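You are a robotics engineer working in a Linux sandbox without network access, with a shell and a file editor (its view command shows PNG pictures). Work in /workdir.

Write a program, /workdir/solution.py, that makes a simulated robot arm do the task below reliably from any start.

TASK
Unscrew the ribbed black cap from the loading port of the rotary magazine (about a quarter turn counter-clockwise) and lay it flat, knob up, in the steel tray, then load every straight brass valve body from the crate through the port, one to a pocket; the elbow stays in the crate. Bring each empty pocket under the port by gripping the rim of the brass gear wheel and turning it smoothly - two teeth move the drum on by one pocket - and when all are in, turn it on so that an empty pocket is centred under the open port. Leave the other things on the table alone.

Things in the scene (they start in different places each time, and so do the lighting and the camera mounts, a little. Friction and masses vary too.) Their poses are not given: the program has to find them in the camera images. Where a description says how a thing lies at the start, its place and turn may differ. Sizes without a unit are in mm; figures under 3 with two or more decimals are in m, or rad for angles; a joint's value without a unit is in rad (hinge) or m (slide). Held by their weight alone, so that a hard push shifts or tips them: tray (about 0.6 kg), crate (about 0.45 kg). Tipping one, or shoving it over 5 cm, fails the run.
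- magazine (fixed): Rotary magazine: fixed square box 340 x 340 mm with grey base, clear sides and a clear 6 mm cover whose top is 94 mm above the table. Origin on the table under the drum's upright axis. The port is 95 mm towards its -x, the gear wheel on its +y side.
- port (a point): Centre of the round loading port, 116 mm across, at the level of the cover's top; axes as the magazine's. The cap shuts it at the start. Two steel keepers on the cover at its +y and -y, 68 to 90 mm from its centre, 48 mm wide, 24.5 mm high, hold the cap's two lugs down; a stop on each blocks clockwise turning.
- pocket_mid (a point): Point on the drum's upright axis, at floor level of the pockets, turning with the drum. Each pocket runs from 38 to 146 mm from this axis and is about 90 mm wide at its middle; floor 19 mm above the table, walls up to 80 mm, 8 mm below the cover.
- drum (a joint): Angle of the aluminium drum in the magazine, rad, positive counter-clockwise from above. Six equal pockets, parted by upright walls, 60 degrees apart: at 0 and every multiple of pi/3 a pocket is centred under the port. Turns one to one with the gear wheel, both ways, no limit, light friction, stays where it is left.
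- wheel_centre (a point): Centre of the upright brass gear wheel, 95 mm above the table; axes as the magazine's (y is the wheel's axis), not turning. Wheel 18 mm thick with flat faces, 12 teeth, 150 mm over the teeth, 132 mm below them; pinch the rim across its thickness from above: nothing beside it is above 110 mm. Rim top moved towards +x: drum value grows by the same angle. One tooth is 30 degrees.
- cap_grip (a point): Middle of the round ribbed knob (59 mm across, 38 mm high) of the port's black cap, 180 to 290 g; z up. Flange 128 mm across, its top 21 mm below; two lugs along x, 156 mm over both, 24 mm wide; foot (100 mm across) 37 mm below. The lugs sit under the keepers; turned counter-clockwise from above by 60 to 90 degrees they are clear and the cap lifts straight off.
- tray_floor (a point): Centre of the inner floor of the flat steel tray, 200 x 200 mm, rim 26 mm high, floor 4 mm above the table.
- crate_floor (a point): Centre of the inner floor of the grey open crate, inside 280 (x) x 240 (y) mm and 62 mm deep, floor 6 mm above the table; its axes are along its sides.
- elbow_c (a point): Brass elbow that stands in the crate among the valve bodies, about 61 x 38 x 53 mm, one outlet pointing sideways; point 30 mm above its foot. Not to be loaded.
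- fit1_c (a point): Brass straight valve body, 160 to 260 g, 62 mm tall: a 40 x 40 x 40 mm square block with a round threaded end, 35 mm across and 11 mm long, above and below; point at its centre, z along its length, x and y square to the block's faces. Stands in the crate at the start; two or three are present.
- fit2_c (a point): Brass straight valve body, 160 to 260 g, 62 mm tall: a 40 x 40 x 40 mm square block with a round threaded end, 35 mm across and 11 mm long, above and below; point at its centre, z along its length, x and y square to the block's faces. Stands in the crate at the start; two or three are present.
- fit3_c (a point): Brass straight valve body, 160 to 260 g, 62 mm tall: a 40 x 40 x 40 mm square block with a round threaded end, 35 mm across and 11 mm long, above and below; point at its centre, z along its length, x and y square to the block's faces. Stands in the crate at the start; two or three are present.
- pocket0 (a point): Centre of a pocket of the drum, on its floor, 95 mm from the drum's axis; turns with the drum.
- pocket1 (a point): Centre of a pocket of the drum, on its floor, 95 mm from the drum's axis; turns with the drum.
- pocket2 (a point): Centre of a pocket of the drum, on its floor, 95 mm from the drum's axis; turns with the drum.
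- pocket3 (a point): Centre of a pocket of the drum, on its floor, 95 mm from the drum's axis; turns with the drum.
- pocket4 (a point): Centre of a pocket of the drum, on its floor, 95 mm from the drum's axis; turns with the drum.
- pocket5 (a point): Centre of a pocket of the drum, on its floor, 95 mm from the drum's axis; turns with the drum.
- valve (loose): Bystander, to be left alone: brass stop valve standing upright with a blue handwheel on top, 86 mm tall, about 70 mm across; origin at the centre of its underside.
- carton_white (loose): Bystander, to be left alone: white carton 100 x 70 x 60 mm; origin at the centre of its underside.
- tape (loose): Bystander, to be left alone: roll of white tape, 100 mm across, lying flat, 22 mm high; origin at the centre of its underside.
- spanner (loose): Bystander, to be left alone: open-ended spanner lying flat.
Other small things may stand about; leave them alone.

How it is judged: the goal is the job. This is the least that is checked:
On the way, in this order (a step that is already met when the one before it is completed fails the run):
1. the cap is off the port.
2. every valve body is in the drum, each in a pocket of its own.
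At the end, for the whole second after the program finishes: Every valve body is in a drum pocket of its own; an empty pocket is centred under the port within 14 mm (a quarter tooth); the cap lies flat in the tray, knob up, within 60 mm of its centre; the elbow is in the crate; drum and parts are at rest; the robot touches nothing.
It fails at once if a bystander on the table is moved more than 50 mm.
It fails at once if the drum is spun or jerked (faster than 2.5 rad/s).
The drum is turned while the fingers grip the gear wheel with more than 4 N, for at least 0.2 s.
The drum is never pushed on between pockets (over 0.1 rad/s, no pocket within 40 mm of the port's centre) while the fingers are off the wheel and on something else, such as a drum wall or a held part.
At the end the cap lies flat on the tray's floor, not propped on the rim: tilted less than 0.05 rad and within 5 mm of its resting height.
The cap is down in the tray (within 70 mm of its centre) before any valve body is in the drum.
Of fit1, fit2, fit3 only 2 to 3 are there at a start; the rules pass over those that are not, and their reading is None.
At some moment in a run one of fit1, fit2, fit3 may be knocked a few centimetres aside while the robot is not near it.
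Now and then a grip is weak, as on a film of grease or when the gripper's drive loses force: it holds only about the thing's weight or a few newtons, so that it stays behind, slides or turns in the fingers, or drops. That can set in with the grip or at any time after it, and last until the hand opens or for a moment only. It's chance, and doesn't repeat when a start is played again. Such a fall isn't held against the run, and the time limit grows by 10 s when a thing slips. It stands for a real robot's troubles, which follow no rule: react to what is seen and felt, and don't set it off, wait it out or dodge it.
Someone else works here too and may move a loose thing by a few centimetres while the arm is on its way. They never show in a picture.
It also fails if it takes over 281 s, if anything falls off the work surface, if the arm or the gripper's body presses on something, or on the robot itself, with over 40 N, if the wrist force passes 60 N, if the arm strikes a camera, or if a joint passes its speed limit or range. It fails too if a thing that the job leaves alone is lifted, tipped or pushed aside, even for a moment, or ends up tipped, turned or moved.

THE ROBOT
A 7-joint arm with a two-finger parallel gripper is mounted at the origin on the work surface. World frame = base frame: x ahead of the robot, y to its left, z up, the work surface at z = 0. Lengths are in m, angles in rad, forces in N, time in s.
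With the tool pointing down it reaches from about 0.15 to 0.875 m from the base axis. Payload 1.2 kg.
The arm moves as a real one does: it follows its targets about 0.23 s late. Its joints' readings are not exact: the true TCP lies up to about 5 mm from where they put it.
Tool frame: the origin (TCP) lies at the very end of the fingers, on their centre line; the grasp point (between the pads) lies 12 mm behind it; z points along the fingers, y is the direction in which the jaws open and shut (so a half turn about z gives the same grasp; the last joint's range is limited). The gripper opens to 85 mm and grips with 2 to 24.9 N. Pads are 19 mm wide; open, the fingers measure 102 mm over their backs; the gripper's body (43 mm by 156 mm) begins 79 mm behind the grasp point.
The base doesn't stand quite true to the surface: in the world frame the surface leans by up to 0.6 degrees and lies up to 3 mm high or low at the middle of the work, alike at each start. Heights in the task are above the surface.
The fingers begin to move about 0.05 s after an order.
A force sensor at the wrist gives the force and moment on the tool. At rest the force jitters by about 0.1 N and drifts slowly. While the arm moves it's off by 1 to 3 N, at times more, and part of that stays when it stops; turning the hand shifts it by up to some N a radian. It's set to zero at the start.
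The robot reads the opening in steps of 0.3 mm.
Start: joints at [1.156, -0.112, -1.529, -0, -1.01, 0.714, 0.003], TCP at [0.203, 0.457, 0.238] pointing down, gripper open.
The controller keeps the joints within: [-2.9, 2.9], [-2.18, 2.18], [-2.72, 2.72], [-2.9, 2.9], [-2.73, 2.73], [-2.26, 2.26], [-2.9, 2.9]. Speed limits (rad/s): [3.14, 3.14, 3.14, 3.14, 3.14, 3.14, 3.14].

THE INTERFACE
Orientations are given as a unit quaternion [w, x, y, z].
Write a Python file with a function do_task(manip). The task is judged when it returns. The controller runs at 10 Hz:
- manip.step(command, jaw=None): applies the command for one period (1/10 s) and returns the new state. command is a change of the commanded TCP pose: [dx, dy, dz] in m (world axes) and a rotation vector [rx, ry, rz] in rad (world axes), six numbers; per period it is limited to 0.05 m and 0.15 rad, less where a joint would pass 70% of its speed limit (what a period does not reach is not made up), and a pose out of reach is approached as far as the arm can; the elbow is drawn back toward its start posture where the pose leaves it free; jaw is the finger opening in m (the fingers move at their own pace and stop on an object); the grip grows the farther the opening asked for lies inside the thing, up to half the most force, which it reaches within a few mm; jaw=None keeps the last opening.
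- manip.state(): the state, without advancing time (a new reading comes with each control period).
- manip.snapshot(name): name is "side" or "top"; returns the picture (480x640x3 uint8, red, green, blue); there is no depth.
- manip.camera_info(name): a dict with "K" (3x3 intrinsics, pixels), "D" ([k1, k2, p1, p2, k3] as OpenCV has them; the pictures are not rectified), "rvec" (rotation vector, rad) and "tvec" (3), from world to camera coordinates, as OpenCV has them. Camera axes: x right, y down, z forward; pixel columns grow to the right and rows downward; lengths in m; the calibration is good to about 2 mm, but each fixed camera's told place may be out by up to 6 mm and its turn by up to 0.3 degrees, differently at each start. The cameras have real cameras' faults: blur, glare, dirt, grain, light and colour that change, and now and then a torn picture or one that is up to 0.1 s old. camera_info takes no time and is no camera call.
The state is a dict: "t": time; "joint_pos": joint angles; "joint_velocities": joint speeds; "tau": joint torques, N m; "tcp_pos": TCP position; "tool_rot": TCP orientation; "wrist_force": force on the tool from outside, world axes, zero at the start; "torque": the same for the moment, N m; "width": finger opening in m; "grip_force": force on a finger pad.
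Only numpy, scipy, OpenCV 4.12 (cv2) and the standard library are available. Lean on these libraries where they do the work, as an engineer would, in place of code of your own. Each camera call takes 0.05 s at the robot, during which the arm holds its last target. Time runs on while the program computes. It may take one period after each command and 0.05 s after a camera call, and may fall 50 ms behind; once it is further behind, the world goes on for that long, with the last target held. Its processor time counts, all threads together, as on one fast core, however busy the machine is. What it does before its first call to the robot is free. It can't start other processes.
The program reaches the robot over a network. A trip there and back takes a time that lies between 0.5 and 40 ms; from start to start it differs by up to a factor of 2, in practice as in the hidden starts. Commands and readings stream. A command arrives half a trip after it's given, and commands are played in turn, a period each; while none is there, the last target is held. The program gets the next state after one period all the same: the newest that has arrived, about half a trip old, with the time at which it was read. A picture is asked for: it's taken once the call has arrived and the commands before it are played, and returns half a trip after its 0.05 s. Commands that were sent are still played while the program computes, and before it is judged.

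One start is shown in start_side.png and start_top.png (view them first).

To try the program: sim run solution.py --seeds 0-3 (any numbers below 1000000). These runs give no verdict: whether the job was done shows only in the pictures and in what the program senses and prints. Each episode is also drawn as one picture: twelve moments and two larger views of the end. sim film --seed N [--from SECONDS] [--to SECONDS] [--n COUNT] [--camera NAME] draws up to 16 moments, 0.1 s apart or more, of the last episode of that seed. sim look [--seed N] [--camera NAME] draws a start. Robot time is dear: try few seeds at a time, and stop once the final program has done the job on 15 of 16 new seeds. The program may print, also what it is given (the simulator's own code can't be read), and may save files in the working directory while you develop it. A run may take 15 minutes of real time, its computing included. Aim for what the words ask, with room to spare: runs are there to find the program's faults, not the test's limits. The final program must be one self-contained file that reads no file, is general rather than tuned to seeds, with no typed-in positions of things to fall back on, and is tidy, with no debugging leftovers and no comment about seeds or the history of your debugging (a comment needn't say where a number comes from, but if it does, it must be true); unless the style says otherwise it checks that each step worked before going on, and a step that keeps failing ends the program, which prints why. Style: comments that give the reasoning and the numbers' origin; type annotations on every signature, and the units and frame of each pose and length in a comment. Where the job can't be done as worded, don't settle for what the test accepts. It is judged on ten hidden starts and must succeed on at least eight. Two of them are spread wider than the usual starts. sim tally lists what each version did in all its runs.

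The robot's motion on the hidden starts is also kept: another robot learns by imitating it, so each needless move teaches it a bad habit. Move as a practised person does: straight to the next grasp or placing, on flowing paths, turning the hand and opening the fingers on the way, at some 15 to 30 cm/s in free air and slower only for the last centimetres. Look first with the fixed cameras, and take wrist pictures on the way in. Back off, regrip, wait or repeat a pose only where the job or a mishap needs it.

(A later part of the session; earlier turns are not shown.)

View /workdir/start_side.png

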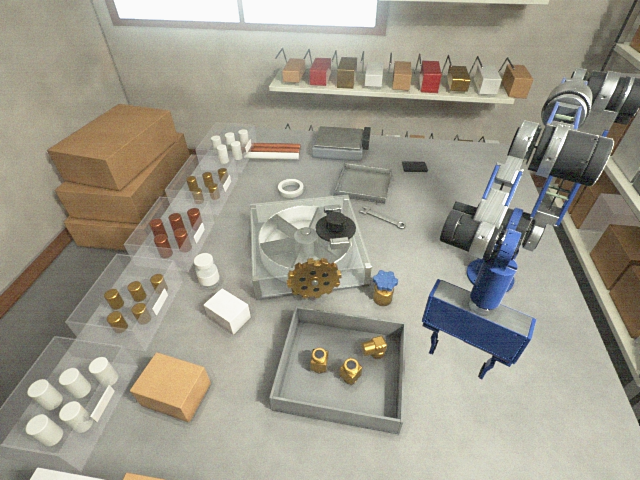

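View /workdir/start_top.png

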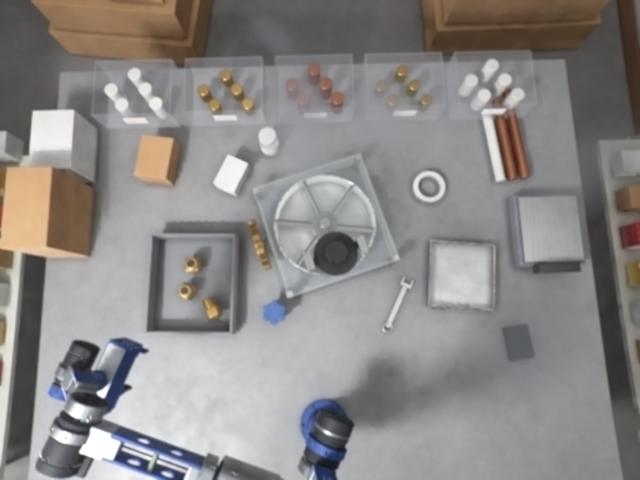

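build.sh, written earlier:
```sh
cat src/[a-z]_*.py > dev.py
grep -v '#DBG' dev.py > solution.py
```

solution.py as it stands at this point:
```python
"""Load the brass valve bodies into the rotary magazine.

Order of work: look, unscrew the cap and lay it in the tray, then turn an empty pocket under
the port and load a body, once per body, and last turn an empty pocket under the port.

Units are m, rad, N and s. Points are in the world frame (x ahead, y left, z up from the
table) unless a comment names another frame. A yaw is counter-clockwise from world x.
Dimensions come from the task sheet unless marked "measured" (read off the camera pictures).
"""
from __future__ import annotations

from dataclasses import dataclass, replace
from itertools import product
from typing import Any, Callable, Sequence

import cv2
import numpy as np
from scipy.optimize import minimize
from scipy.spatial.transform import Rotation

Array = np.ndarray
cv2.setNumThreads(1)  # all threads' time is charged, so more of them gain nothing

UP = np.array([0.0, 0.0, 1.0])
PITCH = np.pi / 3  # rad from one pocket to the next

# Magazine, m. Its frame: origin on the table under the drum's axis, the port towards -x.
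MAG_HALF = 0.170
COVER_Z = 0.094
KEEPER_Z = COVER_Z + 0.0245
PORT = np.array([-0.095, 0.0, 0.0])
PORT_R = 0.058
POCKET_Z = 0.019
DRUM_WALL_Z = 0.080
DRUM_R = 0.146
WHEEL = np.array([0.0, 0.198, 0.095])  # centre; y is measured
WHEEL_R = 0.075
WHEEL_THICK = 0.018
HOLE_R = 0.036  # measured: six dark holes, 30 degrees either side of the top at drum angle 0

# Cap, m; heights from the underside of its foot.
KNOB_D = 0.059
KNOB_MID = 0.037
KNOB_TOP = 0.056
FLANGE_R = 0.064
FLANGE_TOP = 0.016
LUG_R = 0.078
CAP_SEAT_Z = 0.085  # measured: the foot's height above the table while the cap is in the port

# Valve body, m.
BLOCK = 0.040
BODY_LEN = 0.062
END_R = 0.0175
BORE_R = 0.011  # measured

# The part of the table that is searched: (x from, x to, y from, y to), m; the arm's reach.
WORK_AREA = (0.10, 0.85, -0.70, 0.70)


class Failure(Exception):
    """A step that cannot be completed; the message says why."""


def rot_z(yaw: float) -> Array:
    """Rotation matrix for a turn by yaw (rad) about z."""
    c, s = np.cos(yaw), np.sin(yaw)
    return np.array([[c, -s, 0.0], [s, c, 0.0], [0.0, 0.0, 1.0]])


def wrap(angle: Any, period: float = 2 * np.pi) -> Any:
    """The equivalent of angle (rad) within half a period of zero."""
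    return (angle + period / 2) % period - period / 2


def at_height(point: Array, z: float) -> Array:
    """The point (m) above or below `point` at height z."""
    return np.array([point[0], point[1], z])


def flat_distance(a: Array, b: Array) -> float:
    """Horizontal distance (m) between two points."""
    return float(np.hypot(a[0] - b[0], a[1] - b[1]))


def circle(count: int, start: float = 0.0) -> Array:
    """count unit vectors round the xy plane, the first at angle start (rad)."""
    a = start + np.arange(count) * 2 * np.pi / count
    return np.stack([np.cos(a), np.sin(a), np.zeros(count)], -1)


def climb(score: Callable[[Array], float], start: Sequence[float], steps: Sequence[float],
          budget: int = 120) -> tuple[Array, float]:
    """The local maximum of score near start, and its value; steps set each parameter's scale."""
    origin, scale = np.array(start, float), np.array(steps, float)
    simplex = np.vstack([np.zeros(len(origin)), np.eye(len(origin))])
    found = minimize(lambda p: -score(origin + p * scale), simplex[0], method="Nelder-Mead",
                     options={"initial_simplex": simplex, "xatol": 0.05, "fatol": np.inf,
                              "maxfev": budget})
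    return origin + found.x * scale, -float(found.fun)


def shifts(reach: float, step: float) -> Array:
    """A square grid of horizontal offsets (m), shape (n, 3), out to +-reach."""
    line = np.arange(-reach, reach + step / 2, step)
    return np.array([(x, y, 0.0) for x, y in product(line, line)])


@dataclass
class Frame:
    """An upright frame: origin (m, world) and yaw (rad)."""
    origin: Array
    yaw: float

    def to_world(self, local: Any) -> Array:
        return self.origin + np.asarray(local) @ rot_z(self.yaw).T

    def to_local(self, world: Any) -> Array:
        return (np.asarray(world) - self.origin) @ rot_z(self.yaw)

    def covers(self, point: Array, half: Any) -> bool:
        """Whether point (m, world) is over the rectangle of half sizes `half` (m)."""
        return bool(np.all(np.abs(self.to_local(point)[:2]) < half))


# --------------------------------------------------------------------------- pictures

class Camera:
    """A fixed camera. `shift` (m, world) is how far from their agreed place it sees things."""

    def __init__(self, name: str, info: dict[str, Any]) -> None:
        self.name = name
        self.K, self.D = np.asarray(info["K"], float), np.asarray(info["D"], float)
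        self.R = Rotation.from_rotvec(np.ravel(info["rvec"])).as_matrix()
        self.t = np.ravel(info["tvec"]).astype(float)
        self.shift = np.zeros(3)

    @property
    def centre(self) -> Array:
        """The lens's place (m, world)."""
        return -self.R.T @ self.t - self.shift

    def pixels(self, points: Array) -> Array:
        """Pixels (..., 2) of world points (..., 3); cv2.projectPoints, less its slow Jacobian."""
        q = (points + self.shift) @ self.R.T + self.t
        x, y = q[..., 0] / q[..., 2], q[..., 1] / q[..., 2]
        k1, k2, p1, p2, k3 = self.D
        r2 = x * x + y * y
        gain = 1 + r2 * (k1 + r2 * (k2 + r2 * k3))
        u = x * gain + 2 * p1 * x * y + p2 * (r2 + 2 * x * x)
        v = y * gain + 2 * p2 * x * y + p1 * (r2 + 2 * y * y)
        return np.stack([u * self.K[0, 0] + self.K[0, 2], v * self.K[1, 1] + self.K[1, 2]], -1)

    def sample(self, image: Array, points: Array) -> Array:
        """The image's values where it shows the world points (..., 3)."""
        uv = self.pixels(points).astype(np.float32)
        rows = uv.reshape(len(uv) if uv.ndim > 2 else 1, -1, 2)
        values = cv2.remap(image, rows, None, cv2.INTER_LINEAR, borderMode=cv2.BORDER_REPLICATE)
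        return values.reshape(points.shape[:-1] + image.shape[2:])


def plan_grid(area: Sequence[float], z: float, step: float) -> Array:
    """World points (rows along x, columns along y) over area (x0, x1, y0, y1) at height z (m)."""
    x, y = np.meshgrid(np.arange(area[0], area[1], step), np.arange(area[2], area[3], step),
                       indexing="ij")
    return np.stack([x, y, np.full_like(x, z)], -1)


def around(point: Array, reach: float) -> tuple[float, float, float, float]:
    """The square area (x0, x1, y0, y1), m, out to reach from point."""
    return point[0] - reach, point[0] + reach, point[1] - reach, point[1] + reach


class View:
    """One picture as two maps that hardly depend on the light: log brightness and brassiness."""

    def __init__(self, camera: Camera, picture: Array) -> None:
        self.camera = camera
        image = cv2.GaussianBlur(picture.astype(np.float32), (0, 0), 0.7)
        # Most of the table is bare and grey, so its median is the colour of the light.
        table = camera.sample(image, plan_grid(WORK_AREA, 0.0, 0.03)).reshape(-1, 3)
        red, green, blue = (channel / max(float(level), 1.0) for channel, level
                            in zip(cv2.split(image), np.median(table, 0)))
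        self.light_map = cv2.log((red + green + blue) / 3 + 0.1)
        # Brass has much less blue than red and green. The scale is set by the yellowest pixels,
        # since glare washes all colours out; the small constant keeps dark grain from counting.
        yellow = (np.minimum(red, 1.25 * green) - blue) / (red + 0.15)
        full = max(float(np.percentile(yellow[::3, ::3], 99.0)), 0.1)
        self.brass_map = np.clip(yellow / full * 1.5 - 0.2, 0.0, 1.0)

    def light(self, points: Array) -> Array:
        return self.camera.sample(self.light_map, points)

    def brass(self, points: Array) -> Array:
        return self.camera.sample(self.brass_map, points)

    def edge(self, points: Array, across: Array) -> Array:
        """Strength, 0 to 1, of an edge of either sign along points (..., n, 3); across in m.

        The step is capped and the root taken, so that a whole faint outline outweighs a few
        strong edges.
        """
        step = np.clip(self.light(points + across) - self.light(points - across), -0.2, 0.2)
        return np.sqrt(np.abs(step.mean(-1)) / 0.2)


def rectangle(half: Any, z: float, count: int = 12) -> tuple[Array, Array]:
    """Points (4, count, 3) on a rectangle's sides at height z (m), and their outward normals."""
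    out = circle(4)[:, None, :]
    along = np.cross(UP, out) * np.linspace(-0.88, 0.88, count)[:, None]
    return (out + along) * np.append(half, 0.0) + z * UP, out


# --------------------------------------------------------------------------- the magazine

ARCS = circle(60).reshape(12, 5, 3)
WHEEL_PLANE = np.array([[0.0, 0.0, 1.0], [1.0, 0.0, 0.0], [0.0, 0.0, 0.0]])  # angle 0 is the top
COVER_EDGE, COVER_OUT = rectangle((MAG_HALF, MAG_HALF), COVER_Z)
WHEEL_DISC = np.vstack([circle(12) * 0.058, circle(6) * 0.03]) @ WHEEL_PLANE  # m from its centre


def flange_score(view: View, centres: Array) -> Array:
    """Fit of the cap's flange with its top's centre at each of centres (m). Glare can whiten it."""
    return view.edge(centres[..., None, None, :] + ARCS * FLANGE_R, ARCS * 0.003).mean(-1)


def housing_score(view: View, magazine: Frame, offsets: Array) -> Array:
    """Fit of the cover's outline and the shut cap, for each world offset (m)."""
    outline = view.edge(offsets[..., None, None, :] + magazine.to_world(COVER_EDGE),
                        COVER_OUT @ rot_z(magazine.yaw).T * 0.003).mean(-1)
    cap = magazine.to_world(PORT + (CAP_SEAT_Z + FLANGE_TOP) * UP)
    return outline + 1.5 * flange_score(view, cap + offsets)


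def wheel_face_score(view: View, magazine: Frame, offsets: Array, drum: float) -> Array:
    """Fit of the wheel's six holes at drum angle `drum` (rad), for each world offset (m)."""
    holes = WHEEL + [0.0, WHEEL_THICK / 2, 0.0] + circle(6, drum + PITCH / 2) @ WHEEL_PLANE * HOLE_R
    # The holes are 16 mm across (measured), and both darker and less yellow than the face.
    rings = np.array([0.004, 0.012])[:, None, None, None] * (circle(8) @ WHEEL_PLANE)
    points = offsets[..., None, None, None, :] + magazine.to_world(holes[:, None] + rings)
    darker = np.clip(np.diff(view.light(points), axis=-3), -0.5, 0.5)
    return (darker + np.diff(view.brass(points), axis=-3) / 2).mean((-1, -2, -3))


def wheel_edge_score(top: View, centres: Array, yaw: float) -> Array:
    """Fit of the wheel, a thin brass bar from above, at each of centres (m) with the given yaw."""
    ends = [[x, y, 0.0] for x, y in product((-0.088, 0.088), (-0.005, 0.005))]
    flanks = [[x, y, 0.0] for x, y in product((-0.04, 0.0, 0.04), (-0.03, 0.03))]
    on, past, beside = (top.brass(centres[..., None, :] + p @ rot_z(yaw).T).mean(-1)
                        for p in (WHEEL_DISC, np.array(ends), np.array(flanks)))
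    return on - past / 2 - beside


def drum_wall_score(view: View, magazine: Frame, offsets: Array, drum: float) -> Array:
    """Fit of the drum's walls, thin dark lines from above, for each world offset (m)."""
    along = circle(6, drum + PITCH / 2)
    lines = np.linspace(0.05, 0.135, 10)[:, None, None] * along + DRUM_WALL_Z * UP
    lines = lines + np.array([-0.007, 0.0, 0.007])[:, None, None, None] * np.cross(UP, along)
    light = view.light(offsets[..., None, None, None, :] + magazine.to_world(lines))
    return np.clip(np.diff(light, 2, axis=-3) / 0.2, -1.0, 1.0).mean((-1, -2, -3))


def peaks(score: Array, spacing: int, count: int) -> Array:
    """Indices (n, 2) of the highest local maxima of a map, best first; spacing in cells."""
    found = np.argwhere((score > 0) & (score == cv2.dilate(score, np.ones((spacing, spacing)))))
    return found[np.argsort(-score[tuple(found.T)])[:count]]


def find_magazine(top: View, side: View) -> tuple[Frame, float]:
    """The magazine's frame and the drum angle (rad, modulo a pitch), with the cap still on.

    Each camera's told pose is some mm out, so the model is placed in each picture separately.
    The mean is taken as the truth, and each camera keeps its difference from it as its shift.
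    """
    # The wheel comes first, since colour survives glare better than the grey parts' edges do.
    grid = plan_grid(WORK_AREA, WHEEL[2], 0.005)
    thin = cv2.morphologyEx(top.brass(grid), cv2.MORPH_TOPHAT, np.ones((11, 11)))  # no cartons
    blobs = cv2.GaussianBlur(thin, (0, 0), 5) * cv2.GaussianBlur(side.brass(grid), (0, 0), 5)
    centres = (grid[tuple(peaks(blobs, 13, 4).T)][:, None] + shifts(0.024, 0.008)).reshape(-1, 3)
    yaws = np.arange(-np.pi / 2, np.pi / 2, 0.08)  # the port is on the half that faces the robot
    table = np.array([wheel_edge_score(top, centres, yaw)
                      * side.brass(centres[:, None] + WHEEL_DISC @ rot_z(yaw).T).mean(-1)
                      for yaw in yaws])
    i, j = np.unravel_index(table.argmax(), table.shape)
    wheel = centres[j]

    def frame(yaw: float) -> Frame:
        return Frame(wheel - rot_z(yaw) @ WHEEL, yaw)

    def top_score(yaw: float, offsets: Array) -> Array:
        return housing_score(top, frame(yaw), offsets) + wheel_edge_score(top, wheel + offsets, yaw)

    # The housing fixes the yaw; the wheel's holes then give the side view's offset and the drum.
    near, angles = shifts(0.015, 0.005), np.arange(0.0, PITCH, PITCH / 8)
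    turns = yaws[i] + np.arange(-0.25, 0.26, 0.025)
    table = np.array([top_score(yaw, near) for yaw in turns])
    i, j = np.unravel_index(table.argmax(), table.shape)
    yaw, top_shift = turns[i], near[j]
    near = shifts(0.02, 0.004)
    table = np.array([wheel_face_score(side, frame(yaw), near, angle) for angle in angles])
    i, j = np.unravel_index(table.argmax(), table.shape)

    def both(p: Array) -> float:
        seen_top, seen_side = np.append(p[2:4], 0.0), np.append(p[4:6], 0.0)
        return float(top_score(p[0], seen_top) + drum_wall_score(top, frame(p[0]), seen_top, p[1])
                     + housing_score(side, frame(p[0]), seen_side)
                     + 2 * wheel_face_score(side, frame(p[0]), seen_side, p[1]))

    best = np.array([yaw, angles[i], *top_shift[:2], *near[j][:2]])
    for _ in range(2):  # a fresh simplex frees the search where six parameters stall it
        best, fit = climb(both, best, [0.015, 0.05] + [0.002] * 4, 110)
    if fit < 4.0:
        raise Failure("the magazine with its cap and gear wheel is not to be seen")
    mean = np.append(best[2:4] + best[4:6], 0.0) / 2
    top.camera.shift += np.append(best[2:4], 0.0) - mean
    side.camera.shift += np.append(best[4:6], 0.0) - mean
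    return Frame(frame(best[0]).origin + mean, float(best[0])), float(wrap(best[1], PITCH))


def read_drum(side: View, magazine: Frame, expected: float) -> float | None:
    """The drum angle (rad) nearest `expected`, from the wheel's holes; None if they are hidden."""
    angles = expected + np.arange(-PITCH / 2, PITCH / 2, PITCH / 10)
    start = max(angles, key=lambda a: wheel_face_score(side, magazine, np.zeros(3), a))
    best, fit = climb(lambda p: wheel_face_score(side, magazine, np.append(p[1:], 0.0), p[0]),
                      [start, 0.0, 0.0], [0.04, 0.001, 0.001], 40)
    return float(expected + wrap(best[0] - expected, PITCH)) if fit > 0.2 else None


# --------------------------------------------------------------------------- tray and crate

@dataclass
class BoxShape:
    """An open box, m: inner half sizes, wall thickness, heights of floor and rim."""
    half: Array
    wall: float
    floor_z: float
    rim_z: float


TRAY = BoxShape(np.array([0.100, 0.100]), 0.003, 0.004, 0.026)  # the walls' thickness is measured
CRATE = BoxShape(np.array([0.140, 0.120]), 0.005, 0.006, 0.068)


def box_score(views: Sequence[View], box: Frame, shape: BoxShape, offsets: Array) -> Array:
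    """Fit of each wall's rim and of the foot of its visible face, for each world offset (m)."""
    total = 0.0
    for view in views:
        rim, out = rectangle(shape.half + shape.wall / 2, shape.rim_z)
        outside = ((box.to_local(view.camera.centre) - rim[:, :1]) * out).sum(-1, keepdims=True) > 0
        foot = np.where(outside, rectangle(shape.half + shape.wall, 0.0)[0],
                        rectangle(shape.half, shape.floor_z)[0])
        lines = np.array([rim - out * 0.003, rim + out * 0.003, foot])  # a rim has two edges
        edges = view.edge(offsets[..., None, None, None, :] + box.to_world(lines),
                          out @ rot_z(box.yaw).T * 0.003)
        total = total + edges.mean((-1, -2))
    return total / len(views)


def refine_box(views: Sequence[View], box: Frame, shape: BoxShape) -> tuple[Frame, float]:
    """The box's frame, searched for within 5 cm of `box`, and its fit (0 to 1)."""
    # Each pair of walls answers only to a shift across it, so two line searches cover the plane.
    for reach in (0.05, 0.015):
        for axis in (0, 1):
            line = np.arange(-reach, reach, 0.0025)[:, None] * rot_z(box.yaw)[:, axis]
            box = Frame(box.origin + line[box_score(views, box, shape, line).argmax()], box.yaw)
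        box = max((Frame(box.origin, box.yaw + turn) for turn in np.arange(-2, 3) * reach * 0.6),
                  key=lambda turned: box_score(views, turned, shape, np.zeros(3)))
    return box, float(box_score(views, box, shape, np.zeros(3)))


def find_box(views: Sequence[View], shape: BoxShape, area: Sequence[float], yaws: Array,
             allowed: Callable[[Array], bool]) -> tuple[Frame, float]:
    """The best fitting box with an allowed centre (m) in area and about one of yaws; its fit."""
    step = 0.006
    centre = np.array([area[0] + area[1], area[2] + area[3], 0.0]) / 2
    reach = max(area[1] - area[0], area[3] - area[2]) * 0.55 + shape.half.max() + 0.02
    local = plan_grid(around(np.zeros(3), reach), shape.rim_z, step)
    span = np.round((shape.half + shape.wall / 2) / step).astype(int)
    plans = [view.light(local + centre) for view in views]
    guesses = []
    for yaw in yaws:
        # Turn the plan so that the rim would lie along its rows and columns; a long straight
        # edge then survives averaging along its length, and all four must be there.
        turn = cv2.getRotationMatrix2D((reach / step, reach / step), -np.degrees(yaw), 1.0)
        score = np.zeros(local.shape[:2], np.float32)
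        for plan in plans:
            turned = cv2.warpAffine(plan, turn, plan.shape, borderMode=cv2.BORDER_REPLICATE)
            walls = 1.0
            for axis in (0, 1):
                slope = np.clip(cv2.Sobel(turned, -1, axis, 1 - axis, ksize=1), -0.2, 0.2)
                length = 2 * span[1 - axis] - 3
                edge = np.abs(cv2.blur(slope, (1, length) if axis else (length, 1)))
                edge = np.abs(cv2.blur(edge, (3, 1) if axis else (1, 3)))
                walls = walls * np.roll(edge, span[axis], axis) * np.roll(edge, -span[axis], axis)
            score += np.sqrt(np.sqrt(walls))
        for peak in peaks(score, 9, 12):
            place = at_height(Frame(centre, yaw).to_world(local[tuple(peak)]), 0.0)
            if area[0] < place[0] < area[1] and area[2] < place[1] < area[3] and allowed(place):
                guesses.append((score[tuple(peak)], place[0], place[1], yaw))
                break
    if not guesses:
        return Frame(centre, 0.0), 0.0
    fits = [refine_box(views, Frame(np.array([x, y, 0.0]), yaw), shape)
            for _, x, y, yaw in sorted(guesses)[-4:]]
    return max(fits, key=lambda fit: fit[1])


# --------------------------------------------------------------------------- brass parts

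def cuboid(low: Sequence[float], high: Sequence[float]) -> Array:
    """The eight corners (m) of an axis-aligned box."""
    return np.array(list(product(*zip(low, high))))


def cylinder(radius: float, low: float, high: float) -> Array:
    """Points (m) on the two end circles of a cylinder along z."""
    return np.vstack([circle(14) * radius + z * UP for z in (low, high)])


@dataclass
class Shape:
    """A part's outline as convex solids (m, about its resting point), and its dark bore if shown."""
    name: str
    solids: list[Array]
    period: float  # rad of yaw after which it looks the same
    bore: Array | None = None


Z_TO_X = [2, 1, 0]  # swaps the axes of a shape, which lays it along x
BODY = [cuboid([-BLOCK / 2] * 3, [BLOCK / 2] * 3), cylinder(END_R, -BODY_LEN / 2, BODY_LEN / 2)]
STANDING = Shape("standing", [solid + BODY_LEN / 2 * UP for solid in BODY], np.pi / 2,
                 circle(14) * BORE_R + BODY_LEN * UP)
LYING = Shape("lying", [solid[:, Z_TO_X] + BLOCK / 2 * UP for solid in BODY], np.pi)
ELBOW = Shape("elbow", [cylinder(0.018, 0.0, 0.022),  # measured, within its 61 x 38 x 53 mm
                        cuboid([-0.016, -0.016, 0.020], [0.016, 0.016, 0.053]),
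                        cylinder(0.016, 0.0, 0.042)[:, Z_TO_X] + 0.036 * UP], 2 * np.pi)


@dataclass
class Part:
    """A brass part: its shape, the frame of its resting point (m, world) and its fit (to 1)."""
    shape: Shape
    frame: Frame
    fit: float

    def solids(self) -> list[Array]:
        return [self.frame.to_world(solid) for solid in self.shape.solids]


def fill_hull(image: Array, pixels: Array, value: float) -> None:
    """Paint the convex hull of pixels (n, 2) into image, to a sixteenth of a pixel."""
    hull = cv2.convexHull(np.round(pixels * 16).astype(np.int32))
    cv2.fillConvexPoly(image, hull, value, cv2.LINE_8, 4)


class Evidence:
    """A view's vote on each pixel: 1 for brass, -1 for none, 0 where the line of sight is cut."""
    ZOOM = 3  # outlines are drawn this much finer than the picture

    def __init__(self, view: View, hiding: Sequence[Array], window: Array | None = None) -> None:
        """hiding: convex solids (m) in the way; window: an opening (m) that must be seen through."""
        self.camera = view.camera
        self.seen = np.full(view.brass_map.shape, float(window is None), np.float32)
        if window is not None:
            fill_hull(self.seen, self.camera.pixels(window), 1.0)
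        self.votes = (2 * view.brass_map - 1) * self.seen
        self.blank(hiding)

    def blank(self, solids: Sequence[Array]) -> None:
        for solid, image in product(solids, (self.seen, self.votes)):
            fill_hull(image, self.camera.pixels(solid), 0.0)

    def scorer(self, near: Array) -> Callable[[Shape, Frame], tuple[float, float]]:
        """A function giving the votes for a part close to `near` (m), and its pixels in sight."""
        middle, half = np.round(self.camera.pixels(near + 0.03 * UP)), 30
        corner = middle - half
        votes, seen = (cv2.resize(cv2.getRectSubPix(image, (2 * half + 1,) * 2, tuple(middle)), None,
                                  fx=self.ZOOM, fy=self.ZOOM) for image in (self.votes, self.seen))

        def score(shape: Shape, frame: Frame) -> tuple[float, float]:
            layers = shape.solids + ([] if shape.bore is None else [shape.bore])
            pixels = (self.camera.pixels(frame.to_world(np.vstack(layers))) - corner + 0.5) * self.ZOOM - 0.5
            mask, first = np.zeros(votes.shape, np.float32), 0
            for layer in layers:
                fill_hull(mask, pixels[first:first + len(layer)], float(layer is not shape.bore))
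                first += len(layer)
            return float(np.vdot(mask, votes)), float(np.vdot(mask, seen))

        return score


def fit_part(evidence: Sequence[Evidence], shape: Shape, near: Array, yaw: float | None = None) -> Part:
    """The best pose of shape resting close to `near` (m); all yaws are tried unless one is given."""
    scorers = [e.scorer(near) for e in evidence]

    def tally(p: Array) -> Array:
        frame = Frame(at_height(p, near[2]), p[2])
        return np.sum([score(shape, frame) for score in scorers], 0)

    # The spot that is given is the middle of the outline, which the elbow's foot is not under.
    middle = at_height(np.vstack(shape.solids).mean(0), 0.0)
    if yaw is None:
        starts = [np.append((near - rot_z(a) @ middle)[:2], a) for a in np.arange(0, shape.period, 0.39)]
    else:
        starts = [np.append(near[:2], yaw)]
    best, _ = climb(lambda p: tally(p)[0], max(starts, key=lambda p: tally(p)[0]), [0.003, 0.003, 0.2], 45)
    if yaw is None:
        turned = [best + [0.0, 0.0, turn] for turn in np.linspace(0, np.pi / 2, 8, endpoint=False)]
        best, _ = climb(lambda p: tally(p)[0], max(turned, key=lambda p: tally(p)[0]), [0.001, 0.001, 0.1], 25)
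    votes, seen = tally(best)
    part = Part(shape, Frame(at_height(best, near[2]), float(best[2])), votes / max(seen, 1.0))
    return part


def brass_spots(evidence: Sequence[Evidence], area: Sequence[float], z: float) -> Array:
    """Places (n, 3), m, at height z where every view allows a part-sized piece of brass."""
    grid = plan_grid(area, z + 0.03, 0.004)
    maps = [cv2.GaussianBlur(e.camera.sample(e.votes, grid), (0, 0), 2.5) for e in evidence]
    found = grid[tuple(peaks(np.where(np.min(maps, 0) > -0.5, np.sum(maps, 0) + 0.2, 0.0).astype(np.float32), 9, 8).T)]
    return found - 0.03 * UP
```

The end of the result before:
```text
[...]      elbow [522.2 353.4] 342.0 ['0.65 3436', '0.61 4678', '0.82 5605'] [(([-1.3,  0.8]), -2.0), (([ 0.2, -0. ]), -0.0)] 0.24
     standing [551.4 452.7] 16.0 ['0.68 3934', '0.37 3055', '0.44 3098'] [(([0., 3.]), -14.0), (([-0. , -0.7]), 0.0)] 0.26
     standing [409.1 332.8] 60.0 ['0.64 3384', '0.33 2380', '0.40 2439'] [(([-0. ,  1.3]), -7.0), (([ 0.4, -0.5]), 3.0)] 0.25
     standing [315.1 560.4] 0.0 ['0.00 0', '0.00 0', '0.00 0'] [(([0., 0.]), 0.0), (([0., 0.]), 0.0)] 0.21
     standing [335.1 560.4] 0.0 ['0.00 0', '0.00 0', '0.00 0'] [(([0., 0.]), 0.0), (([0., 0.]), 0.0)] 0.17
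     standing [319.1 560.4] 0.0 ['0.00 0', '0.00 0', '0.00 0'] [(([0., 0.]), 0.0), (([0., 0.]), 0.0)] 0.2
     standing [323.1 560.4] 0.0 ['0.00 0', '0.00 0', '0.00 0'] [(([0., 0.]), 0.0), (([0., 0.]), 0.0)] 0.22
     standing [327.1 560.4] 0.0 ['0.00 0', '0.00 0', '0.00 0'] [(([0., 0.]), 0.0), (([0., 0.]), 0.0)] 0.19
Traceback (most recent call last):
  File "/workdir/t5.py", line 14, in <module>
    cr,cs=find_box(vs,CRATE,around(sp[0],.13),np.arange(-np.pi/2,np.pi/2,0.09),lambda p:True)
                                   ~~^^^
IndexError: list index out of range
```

```bash
cd /workdir; python3 - <<'E'
p='src/b_vision.py';s=open(p).read()
a=s.index("    def scorer(");b=s.index("def fit_part")
s=s[:a]+'''    def scorer(self, near: Array, shape: Shape) -> Callable[[Array], Array]:
        """A function from a pose (x, y in m, yaw) close to `near` to (votes, pixels in sight)."""
        anchor, half = near + 0.03 * UP, 28
        middle = self.camera.pixels(anchor)
        # Over a few cm the projection is as good as linear, which makes each trial cheap.
        slope = (self.camera.pixels(anchor + np.eye(3) * 0.02)
                 - self.camera.pixels(anchor - np.eye(3) * 0.02)) / 0.04 * self.ZOOM
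        patch = cv2.merge([cv2.getRectSubPix(image, (2 * half + 1,) * 2, tuple(middle))
                           for image in (self.votes, self.seen)])
        patch = cv2.resize(patch, None, fx=self.ZOOM, fy=self.ZOOM)
        layers = [(solid, 1) for solid in shape.solids] + ([] if shape.bore is None else [(shape.bore, 0)])

        def score(pose: Array) -> Array:
            turn = rot_z(pose[2]).T @ slope
            origin = (at_height(pose, near[2]) - anchor) @ slope + (len(patch) - 1) / 2
            mask = np.zeros(patch.shape[:2], np.uint8)
            for points, value in layers:
                fill_hull(mask, points @ turn + origin, value)
            return np.array(cv2.mean(patch, mask)[:2]) * cv2.countNonZero(mask) / self.ZOOM ** 2

        return score


'''+s[b:]
s=s.replace("ZOOM = 3","ZOOM = 2")
s=s.replace('''    scorers = [e.scorer(near) for e in evidence]

    def tally(p: Array) -> Array:
        frame = Frame(at_height(p, near[2]), p[2])
        return np.sum([score(shape, frame) for score in scorers], 0)
''','''    scorers = [e.scorer(near, shape) for e in evidence]

    def tally(pose: Array) -> Array:
        return sum(score(pose) for score in scorers)
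''')
a=s.index("def brass_spots")
s=s[:a]+'''def brass_spots(evidence: Sequence[Evidence], area: Sequence[float], z: float) -> Array:
    """Places (n, 3), m, at height z where the views agree on a part-sized piece of brass."""
    grid = plan_grid(area, z + 0.03, 0.004)
    total, least = np.zeros(grid.shape[:2], np.float32), np.ones(grid.shape[:2], np.float32)
    for e in evidence:
        seen = e.camera.sample(e.seen, grid)
        brass = (e.camera.sample(e.votes, grid) + seen) / 2
        if e.camera.name == "top":  # a carton's colour is much the same, but it is far wider
            brass = cv2.morphologyEx(brass, cv2.MORPH_TOPHAT, np.ones((15, 15)))
        total += cv2.GaussianBlur(brass, (0, 0), 3)
        least = np.minimum(least, cv2.GaussianBlur(brass + 1 - seen, (0, 0), 3))
    return grid[tuple(peaks((total - 0.35) * (least > 0.2), 9, 8).T)] - 0.03 * UP


'''
open(p,'w').write(s)
E
sh build.sh; sed -i 's/    sp=\[s for s.*//' t5.py; python3 t5.py | sed 's/array//g'
```

```text
0 [ 6.5 15.2] [481.9 363.6   0. ] -0.01 0.78 [ 474.3 -429.4    0. ] 0.08 0.58 8 0.5990049839019775
     elbow [422.3 338.9] 353.0 ['0.65 392', '0.58 497', '0.78 588'] [(([ 0.2, -1.1]), -4.0), (([-0.2,  1.1]), 0.0)] 0.16
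     standing [547.8 297.9] 25.0 ['0.57 309', '0.28 211', '0.39 256'] [(([3. , 1.6]), 13.0), (([ 0. , -0.3]), -1.0)] 0.15
     standing [534.3 416.5] 49.0 ['0.56 355', '0.21 189', '0.31 245'] [(([0.9, 0.8]), 2.0), (([-0.6, -0.1]), -6.0)] 0.16
     standing [430.5 418.6] 98.0 ['0.55 343', '0.23 199', '0.31 238'] [(([2.3, 1. ]), 12.0), (([-0.3,  0.6]), 2.0)] 0.17
1 [-3.7 23.8] [450.4 432.6   0. ] -0.06 0.80 [ 414.5 -370.     0. ] 0.17 0.68 8 0.600900411605835
     elbow [409.8 482.9] 160.0 ['0.73 548', '0.61 681', '0.86 814'] [(([0. , 0.7]), -5.0), (([-0.1, -0.5]), 1.0)] 0.15
     standing [514.2 379.5] 7.0 ['0.65 407', '0.36 318', '0.46 342'] [(([1.7, 5.3]), -7.0), (([ 0.3, -1.7]), -2.0)] 0.16
     standing [370.4 392.6] 6.0 ['0.70 456', '0.38 351', '0.46 370'] [(([0.3, 3.6]), 7.0), (([-0.5, -0.6]), -2.0)] 0.17
     standing [505.9 464.2] 44.0 ['0.70 501', '0.33 338', '0.44 389'] [(([1.7, 4.7]), -7.0), (([-0.5, -0.3]), 2.0)] 0.15
2 [-4.  27.2] [532.6 342.6   0. ] 0.02 0.82 [ 423.9 -361.4    0. ] -0.01 0.72 7 0.6090447902679443
     elbow [460.9 275.3] 353.0 ['0.71 384', '0.65 514', '0.83 578'] [(([-0.6, -0.5]), 4.0), (([ 0.2, -0.1]), -1.0)] 0.17
     standing [611.9 282.4] 56.0 ['0.79 440', '0.51 390', '0.63 404'] [(([0.4, 2.2]), 12.0), (([0.2, 0.1]), -1.0)] 0.17
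     standing [508.2 370.6] 74.0 ['0.77 456', '0.47 393', '0.55 398'] [(([0.1, 3.8]), 1.0), (([-0.1, -0.5]), -10.0)] 0.17
     standing [603.1 407.4] 23.0 ['0.83 488', '0.53 451', '0.67 488'] [(([1.4, 9.4]), -13.0), (([ 0. , -0.8]), 4.0)] 0.16
3 [ 25.3 -25.5] [403.6 327.6   0. ] 0.08 0.80 [ 544.7 -452.5    0. ] 0.08 0.74 7 0.5838067531585693
     elbow [375.1 388.1] 314.0 ['0.72 471', '0.69 647', '0.89 722'] [(([ 0.3, -0.7]), -1.0), (([-0.6,  0. ]), 2.0)] 0.15
     standing [499.7 269.1] -2.0 ['0.80 443', '0.53 401', '0.59 390'] [(([3.5, 1.8]), 4.0), (([-0.1,  0. ]), -1.0)] 0.16
     standing [415.9 278.4] 20.0 ['0.69 393', '0.41 321', '0.51 345'] [(([2.1, 0.8]), 1.0), (([-0.2, -0.3]), -0.0)] 0.14
4 [  6.7 -16.6] [598.1 275.7   0. ] -0.02 0.69 [ 571.6 -442.8    0. ] -0.01 0.71 7 0.6077682971954346
     elbow [581.1 315.3] 97.0 ['0.76 426', '0.67 538', '0.87 590'] [(([3.4, 0.4]), 2.0), (([-0.7,  0.4]), 0.0)] 0.14
     standing [571.7 220.2] 92.0 ['0.79 418', '0.55 402', '0.66 404'] [(([2.7, 0.9]), -1.0), (([-0.5, -0.4]), -3.0)] 0.14
     standing [511.3 290.1] 19.0 ['0.81 447', '0.52 410', '0.60 409'] [(([1.3, 1.1]), -1.0), (([-0.4,  0.2]), 4.0)] 0.15
5 [-29.3  24.4] [485.1 390.4   0. ] 0.05 0.68 [ 408.9 -389.9    0. ] -0.05 0.69 6 0.5543835163116455
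     elbow [522.7 353.5] 341.0 ['0.63 380', '0.58 504', '0.79 610'] [(([-1.3,  1.3]), -4.0), (([-0. , -0.1]), 0.0)] 0.17
     standing [409.  332.5] 56.0 ['0.61 365', '0.30 249', '0.38 270'] [(([-1.2,  1.4]), -2.0), (([ 0.4, -1. ]), 7.0)] 0.16
     standing [551.5 452.9] 17.0 ['0.63 416', '0.33 313', '0.42 338'] [(([0.2, 1.7]), -16.0), (([ 0. , -0.8]), 1.0)] 0.14
6 [ 12.2 -28.6] [413.8 407.9   0. ] 0.05 0.72 [ 500.7 -413.7    0. ] -0.20 0.56 6 0.6040544509887695
     elbow [500.8 461.5] 216.0 ['0.66 451', '0.60 609', '0.80 705'] [(([-0.1, -2.6]), 1.0), (([-0.5,  1.2]), 1.0)] 0.18
     standing [396.9 475.9] 47.0 ['0.56 408', '0.24 232', '0.31 278'] [(([-0.2, -1.7]), 1.0), (([0.3, 0.9]), 0.0)] 0.15
     standing [431.6 393.5] 56.0 ['0.48 316', '0.18 165', '0.25 208'] [(([-1.3, -0.7]), 0.0), (([-0.2, -0.5]), -1.0)] 0.15
7 [ 8.1 20.5] [416.1 368.7   0. ] 0.01 0.82 [ 516.2 -454.3    0. ] 0.12 0.69 4 0.6046719551086426
     elbow [452.8 406.2] 84.0 ['0.78 484', '0.70 625', '0.88 664'] [(([ 2.8, -0.4]), 3.0), (([-0.2,  0. ]), 0.0)] 0.19
     standing [344.7 309.2] 34.0 ['0.73 444', '0.43 359', '0.50 374'] [(([0.9, 0.2]), 4.0), (([-0.3,  0.1]), -2.0)] 0.17
     standing [456.6 328.3] 38.0 ['0.67 403', '0.38 315', '0.46 335'] [(([ 1.9, -0. ]), 1.0), (([-0.5, -0.6]), 5.0)] 0.16
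     standing [375.7 401.3] 68.0 ['0.71 446', '0.39 358', '0.46 381'] [(([ 5. , -0.6]), -18.0), (([0.1, 0.4]), 2.0)] 0.17
8 [17.  28.8] [515.1 357.9   0. ] -0.01 0.76 [ 562.3 -412.9    0. ] 0.37 0.66 3 0.5512218475341797
     elbow [496.5 389.6] 157.0 ['0.75 466', '0.62 573', '0.86 675'] [(([0.2, 0.6]), 1.0), (([-0.1, -0.6]), -1.0)] 0.15
     standing [500.9 298.2] 65.0 ['0.75 419', '0.49 382', '0.59 390'] [(([1. , 0.9]), 3.0), (([ 0.3, -0.4]), 2.0)] 0.15
     standing [572.  383.6] 145.0 ['0.71 430', '0.37 328', '0.46 341'] [(([1.3, 1.6]), -2.0), (([-0.5,  0. ]), 1.0)] 0.16
9 [-22.5  17.9] [484.7 235.3   0. ] 0.05 0.70 [ 381.1 -447.2    0. ] 0.04 0.61 5 0.5672576427459717
     elbow [442.1 195.3] 258.0 ['0.66 315', '0.61 412', '0.78 477'] [(([0.4, 2.6]), -1.0), (([-0.1, -0.4]), 1.0)] 0.17
     standing [529.  208.1] 73.0 ['0.60 316', '0.36 258', '0.48 286'] [(([1.4, 3.9]), -9.0), (([ 1. , -1.6]), -5.0)] 0.17
     elbow [432.8 300.8] 82.0 ['0.54 274', '0.40 266', '0.48 285'] [(([-2.3, 23.5]), -167.0), (([-0.2, -3. ]), -3.0)] 0.17
10 [ 1.  18.7] [511.4 300.3   0. ] 0.07 0.73 [ 543.8 -379.8    0. ] -0.01 0.66 6 0.6064038276672363
     elbow [531.1 325.1] 322.0 ['0.75 419', '0.71 572', '0.90 636'] [(([0.1, 0.2]), -0.0), (([-0.7, -0.2]), 1.0)] 0.16
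     standing [557.5 237.1] 87.0 ['0.78 407', '0.56 400', '0.62 390'] [(([1.6, 1.9]), -0.0), (([-0.6, -1.2]), 1.0)] 0.15
     standing [421.4 289.1] 8.0 ['0.83 443', '0.55 408', '0.61 408'] [(([1.7, 0.6]), 13.0), (([-1.1, -0.8]), 1.0)] 0.15
11 [ 11.4 -16.7] [406.5 329.1   0. ] 0.06 0.64 [ 529.4 -420.2    0. ] 0.18 0.60 4 0.583444356918335
     elbow [477.4 356.9] 73.0 ['0.61 345', '0.54 440', '0.75 523'] [(([1.9, 0. ]), -1.0), (([-0.8,  0.7]), 1.0)] 0.17
     standing [429.7 298.3] 65.0 ['0.55 294', '0.24 182', '0.31 204'] [(([1.6, 2.1]), -2.0), (([-0.7, -0.9]), 4.0)] 0.18
     standing [370.5 365.9] 56.0 ['0.50 297', '0.19 156', '0.25 186'] [(([1. , 0.8]), -6.0), (([-0.1, -0.6]), -4.0)] 0.16
     standing [347.  262.4] 5.0 ['0.44 226', '0.16 117', '0.23 146'] [(([3. , 3.8]), -5.0), (([-0.4, -0.2]), -0.0)] 0.17
12 [ 19.8 -21.9] [474.1 448.6   0. ] -0.00 0.77 [ 486.3 -307.4    0. ] 0.00 0.75 4 0.6125004291534424
     elbow [418.4 487. ] 110.0 ['0.72 481', '0.67 651', '0.87 720'] [(([ 4.1, -0.2]), 2.0), (([-1.,  0.]), -1.0)] 0.15
     standing [541.6 388.6] 26.0 ['0.84 491', '0.56 466', '0.56 428'] [(([ 2.6, -0. ]), -5.0), (([-0.8,  0.2]), 3.0)] 0.15
     standing [494.6 488. ] 88.0 ['0.80 530', '0.49 467', '0.55 440'] [(([ 2.3, -2.5]), 14.0), (([-0.3, -0.2]), 0.0)] 0.17
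13 [-1.6 15.9] [449.1 304.9   0. ] -0.01 0.76 [ 517.4 -414.4    0. ] -0.14 0.60 7 0.6169660091400146
     elbow [480.7 342. ] 90.0 ['0.70 390', '0.59 470', '0.85 574'] [(([0.9, 2.5]), 2.0), (([-0.1, -1.2]), 0.0)] 0.16
     standing [377.6 239.1] 34.0 ['0.72 396', '0.44 329', '0.52 343'] [(([-0.2,  2.1]), -2.0), (([-0.2, -1.6]), -6.0)] 0.15
     standing [471.6 264.1] 19.0 ['0.68 360', '0.40 293', '0.52 328'] [(([1.3, 3.4]), 3.0), (([ 0.2, -2.2]), 1.0)] 0.17
     standing [402.8 333.2] 77.0 ['0.67 375', '0.38 300', '0.46 319'] [(([0.6, 3.8]), -10.0), (([-0.1, -0.6]), -4.0)] 0.16
14 [ 6.3 24.5] [501.8 318.    0. ] -0.00 0.76 [ 401.1 -371.5    0. ] -0.10 0.76 4 0.6087262630462646
     standing [421.  290.6] 68.0 ['0.60 343', '0.34 264', '0.38 271'] [(([ 3.9, -0.3]), -12.0), (([-0.4, -0.1]), 5.0)] 0.14
     lying [582.  250.2] 8.0 ['0.36 202', '0.32 255', '0.32 221'] [(([4. , 1.9]), -4.0), (([-4.4, -3.4]), 9.0)] 0.15
     standing [464.3 365.5] 100.0 ['0.51 302', '0.21 177', '0.29 213'] [(([ 3.6, -0.3]), 7.0), (([-0.6,  1.1]), -0.0)] 0.17
     standing [576.5 365.2] 21.0 ['0.31 182', '0.06 46', '0.14 100'] [(([4.1, 0. ]), -7.0), (([-1.8,  2.6]), -0.0)] 0.15
15 [-8.7 20.1] [385.1 342.2   0. ] 0.06 0.82 [ 398.  -450.3    0. ] 0.13 0.70 3 0.6008248329162598
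     elbow [455.5 309.5] 120.0 ['0.71 396', '0.64 508', '0.84 577'] [(([-0.6, -1.7]), 3.0), (([-0.2,  0. ]), -2.0)] 0.15
     standing [363.9 273.9] 59.0 ['0.81 452', '0.54 410', '0.60 391'] [(([-1.6,  1.2]), -13.0), (([ 0.4, -0.1]), 5.0)] 0.15
     standing [386.7 412.8] 17.0 ['0.76 480', '0.50 430', '0.54 420'] [(([-1.1,  3. ]), 4.0), (([ 0.2, -0.6]), 1.0)] 0.15
```

```bash
cd /workdir; cat > t6.py <<'E'
from dev import *
import pickle
def L(i): return pickle.load(open(f'data/g_{i}.pkl','rb'))
rows=[]
for i,c in ((2,(.53,.34)),(9,(.48,.24)),(14,(.5,.32)),(11,(.41,.33))):
    d=L(i);r=[]
    for n in('top','side'):
        v=View(Camera(n,d[n+'_info']),d[n][0]);u=tuple(v.camera.pixels(np.r_[c,.04]).round())
        for im in (d[n][0],cv2.cvtColor((v.brass_map*255).astype(np.uint8),cv2.COLOR_GRAY2RGB)):
            w=90 if n=='top' else 130
            r.append(cv2.resize(cv2.getRectSubPix(im,(w,w),u),(400,400),interpolation=cv2.INTER_CUBIC))
    rows.append(np.hstack(r))
cv2.imwrite('pics/z2.png',np.vstack(rows)[...,::-1])
E
python3 t6.py
```

View /workdir/pics/z2.png

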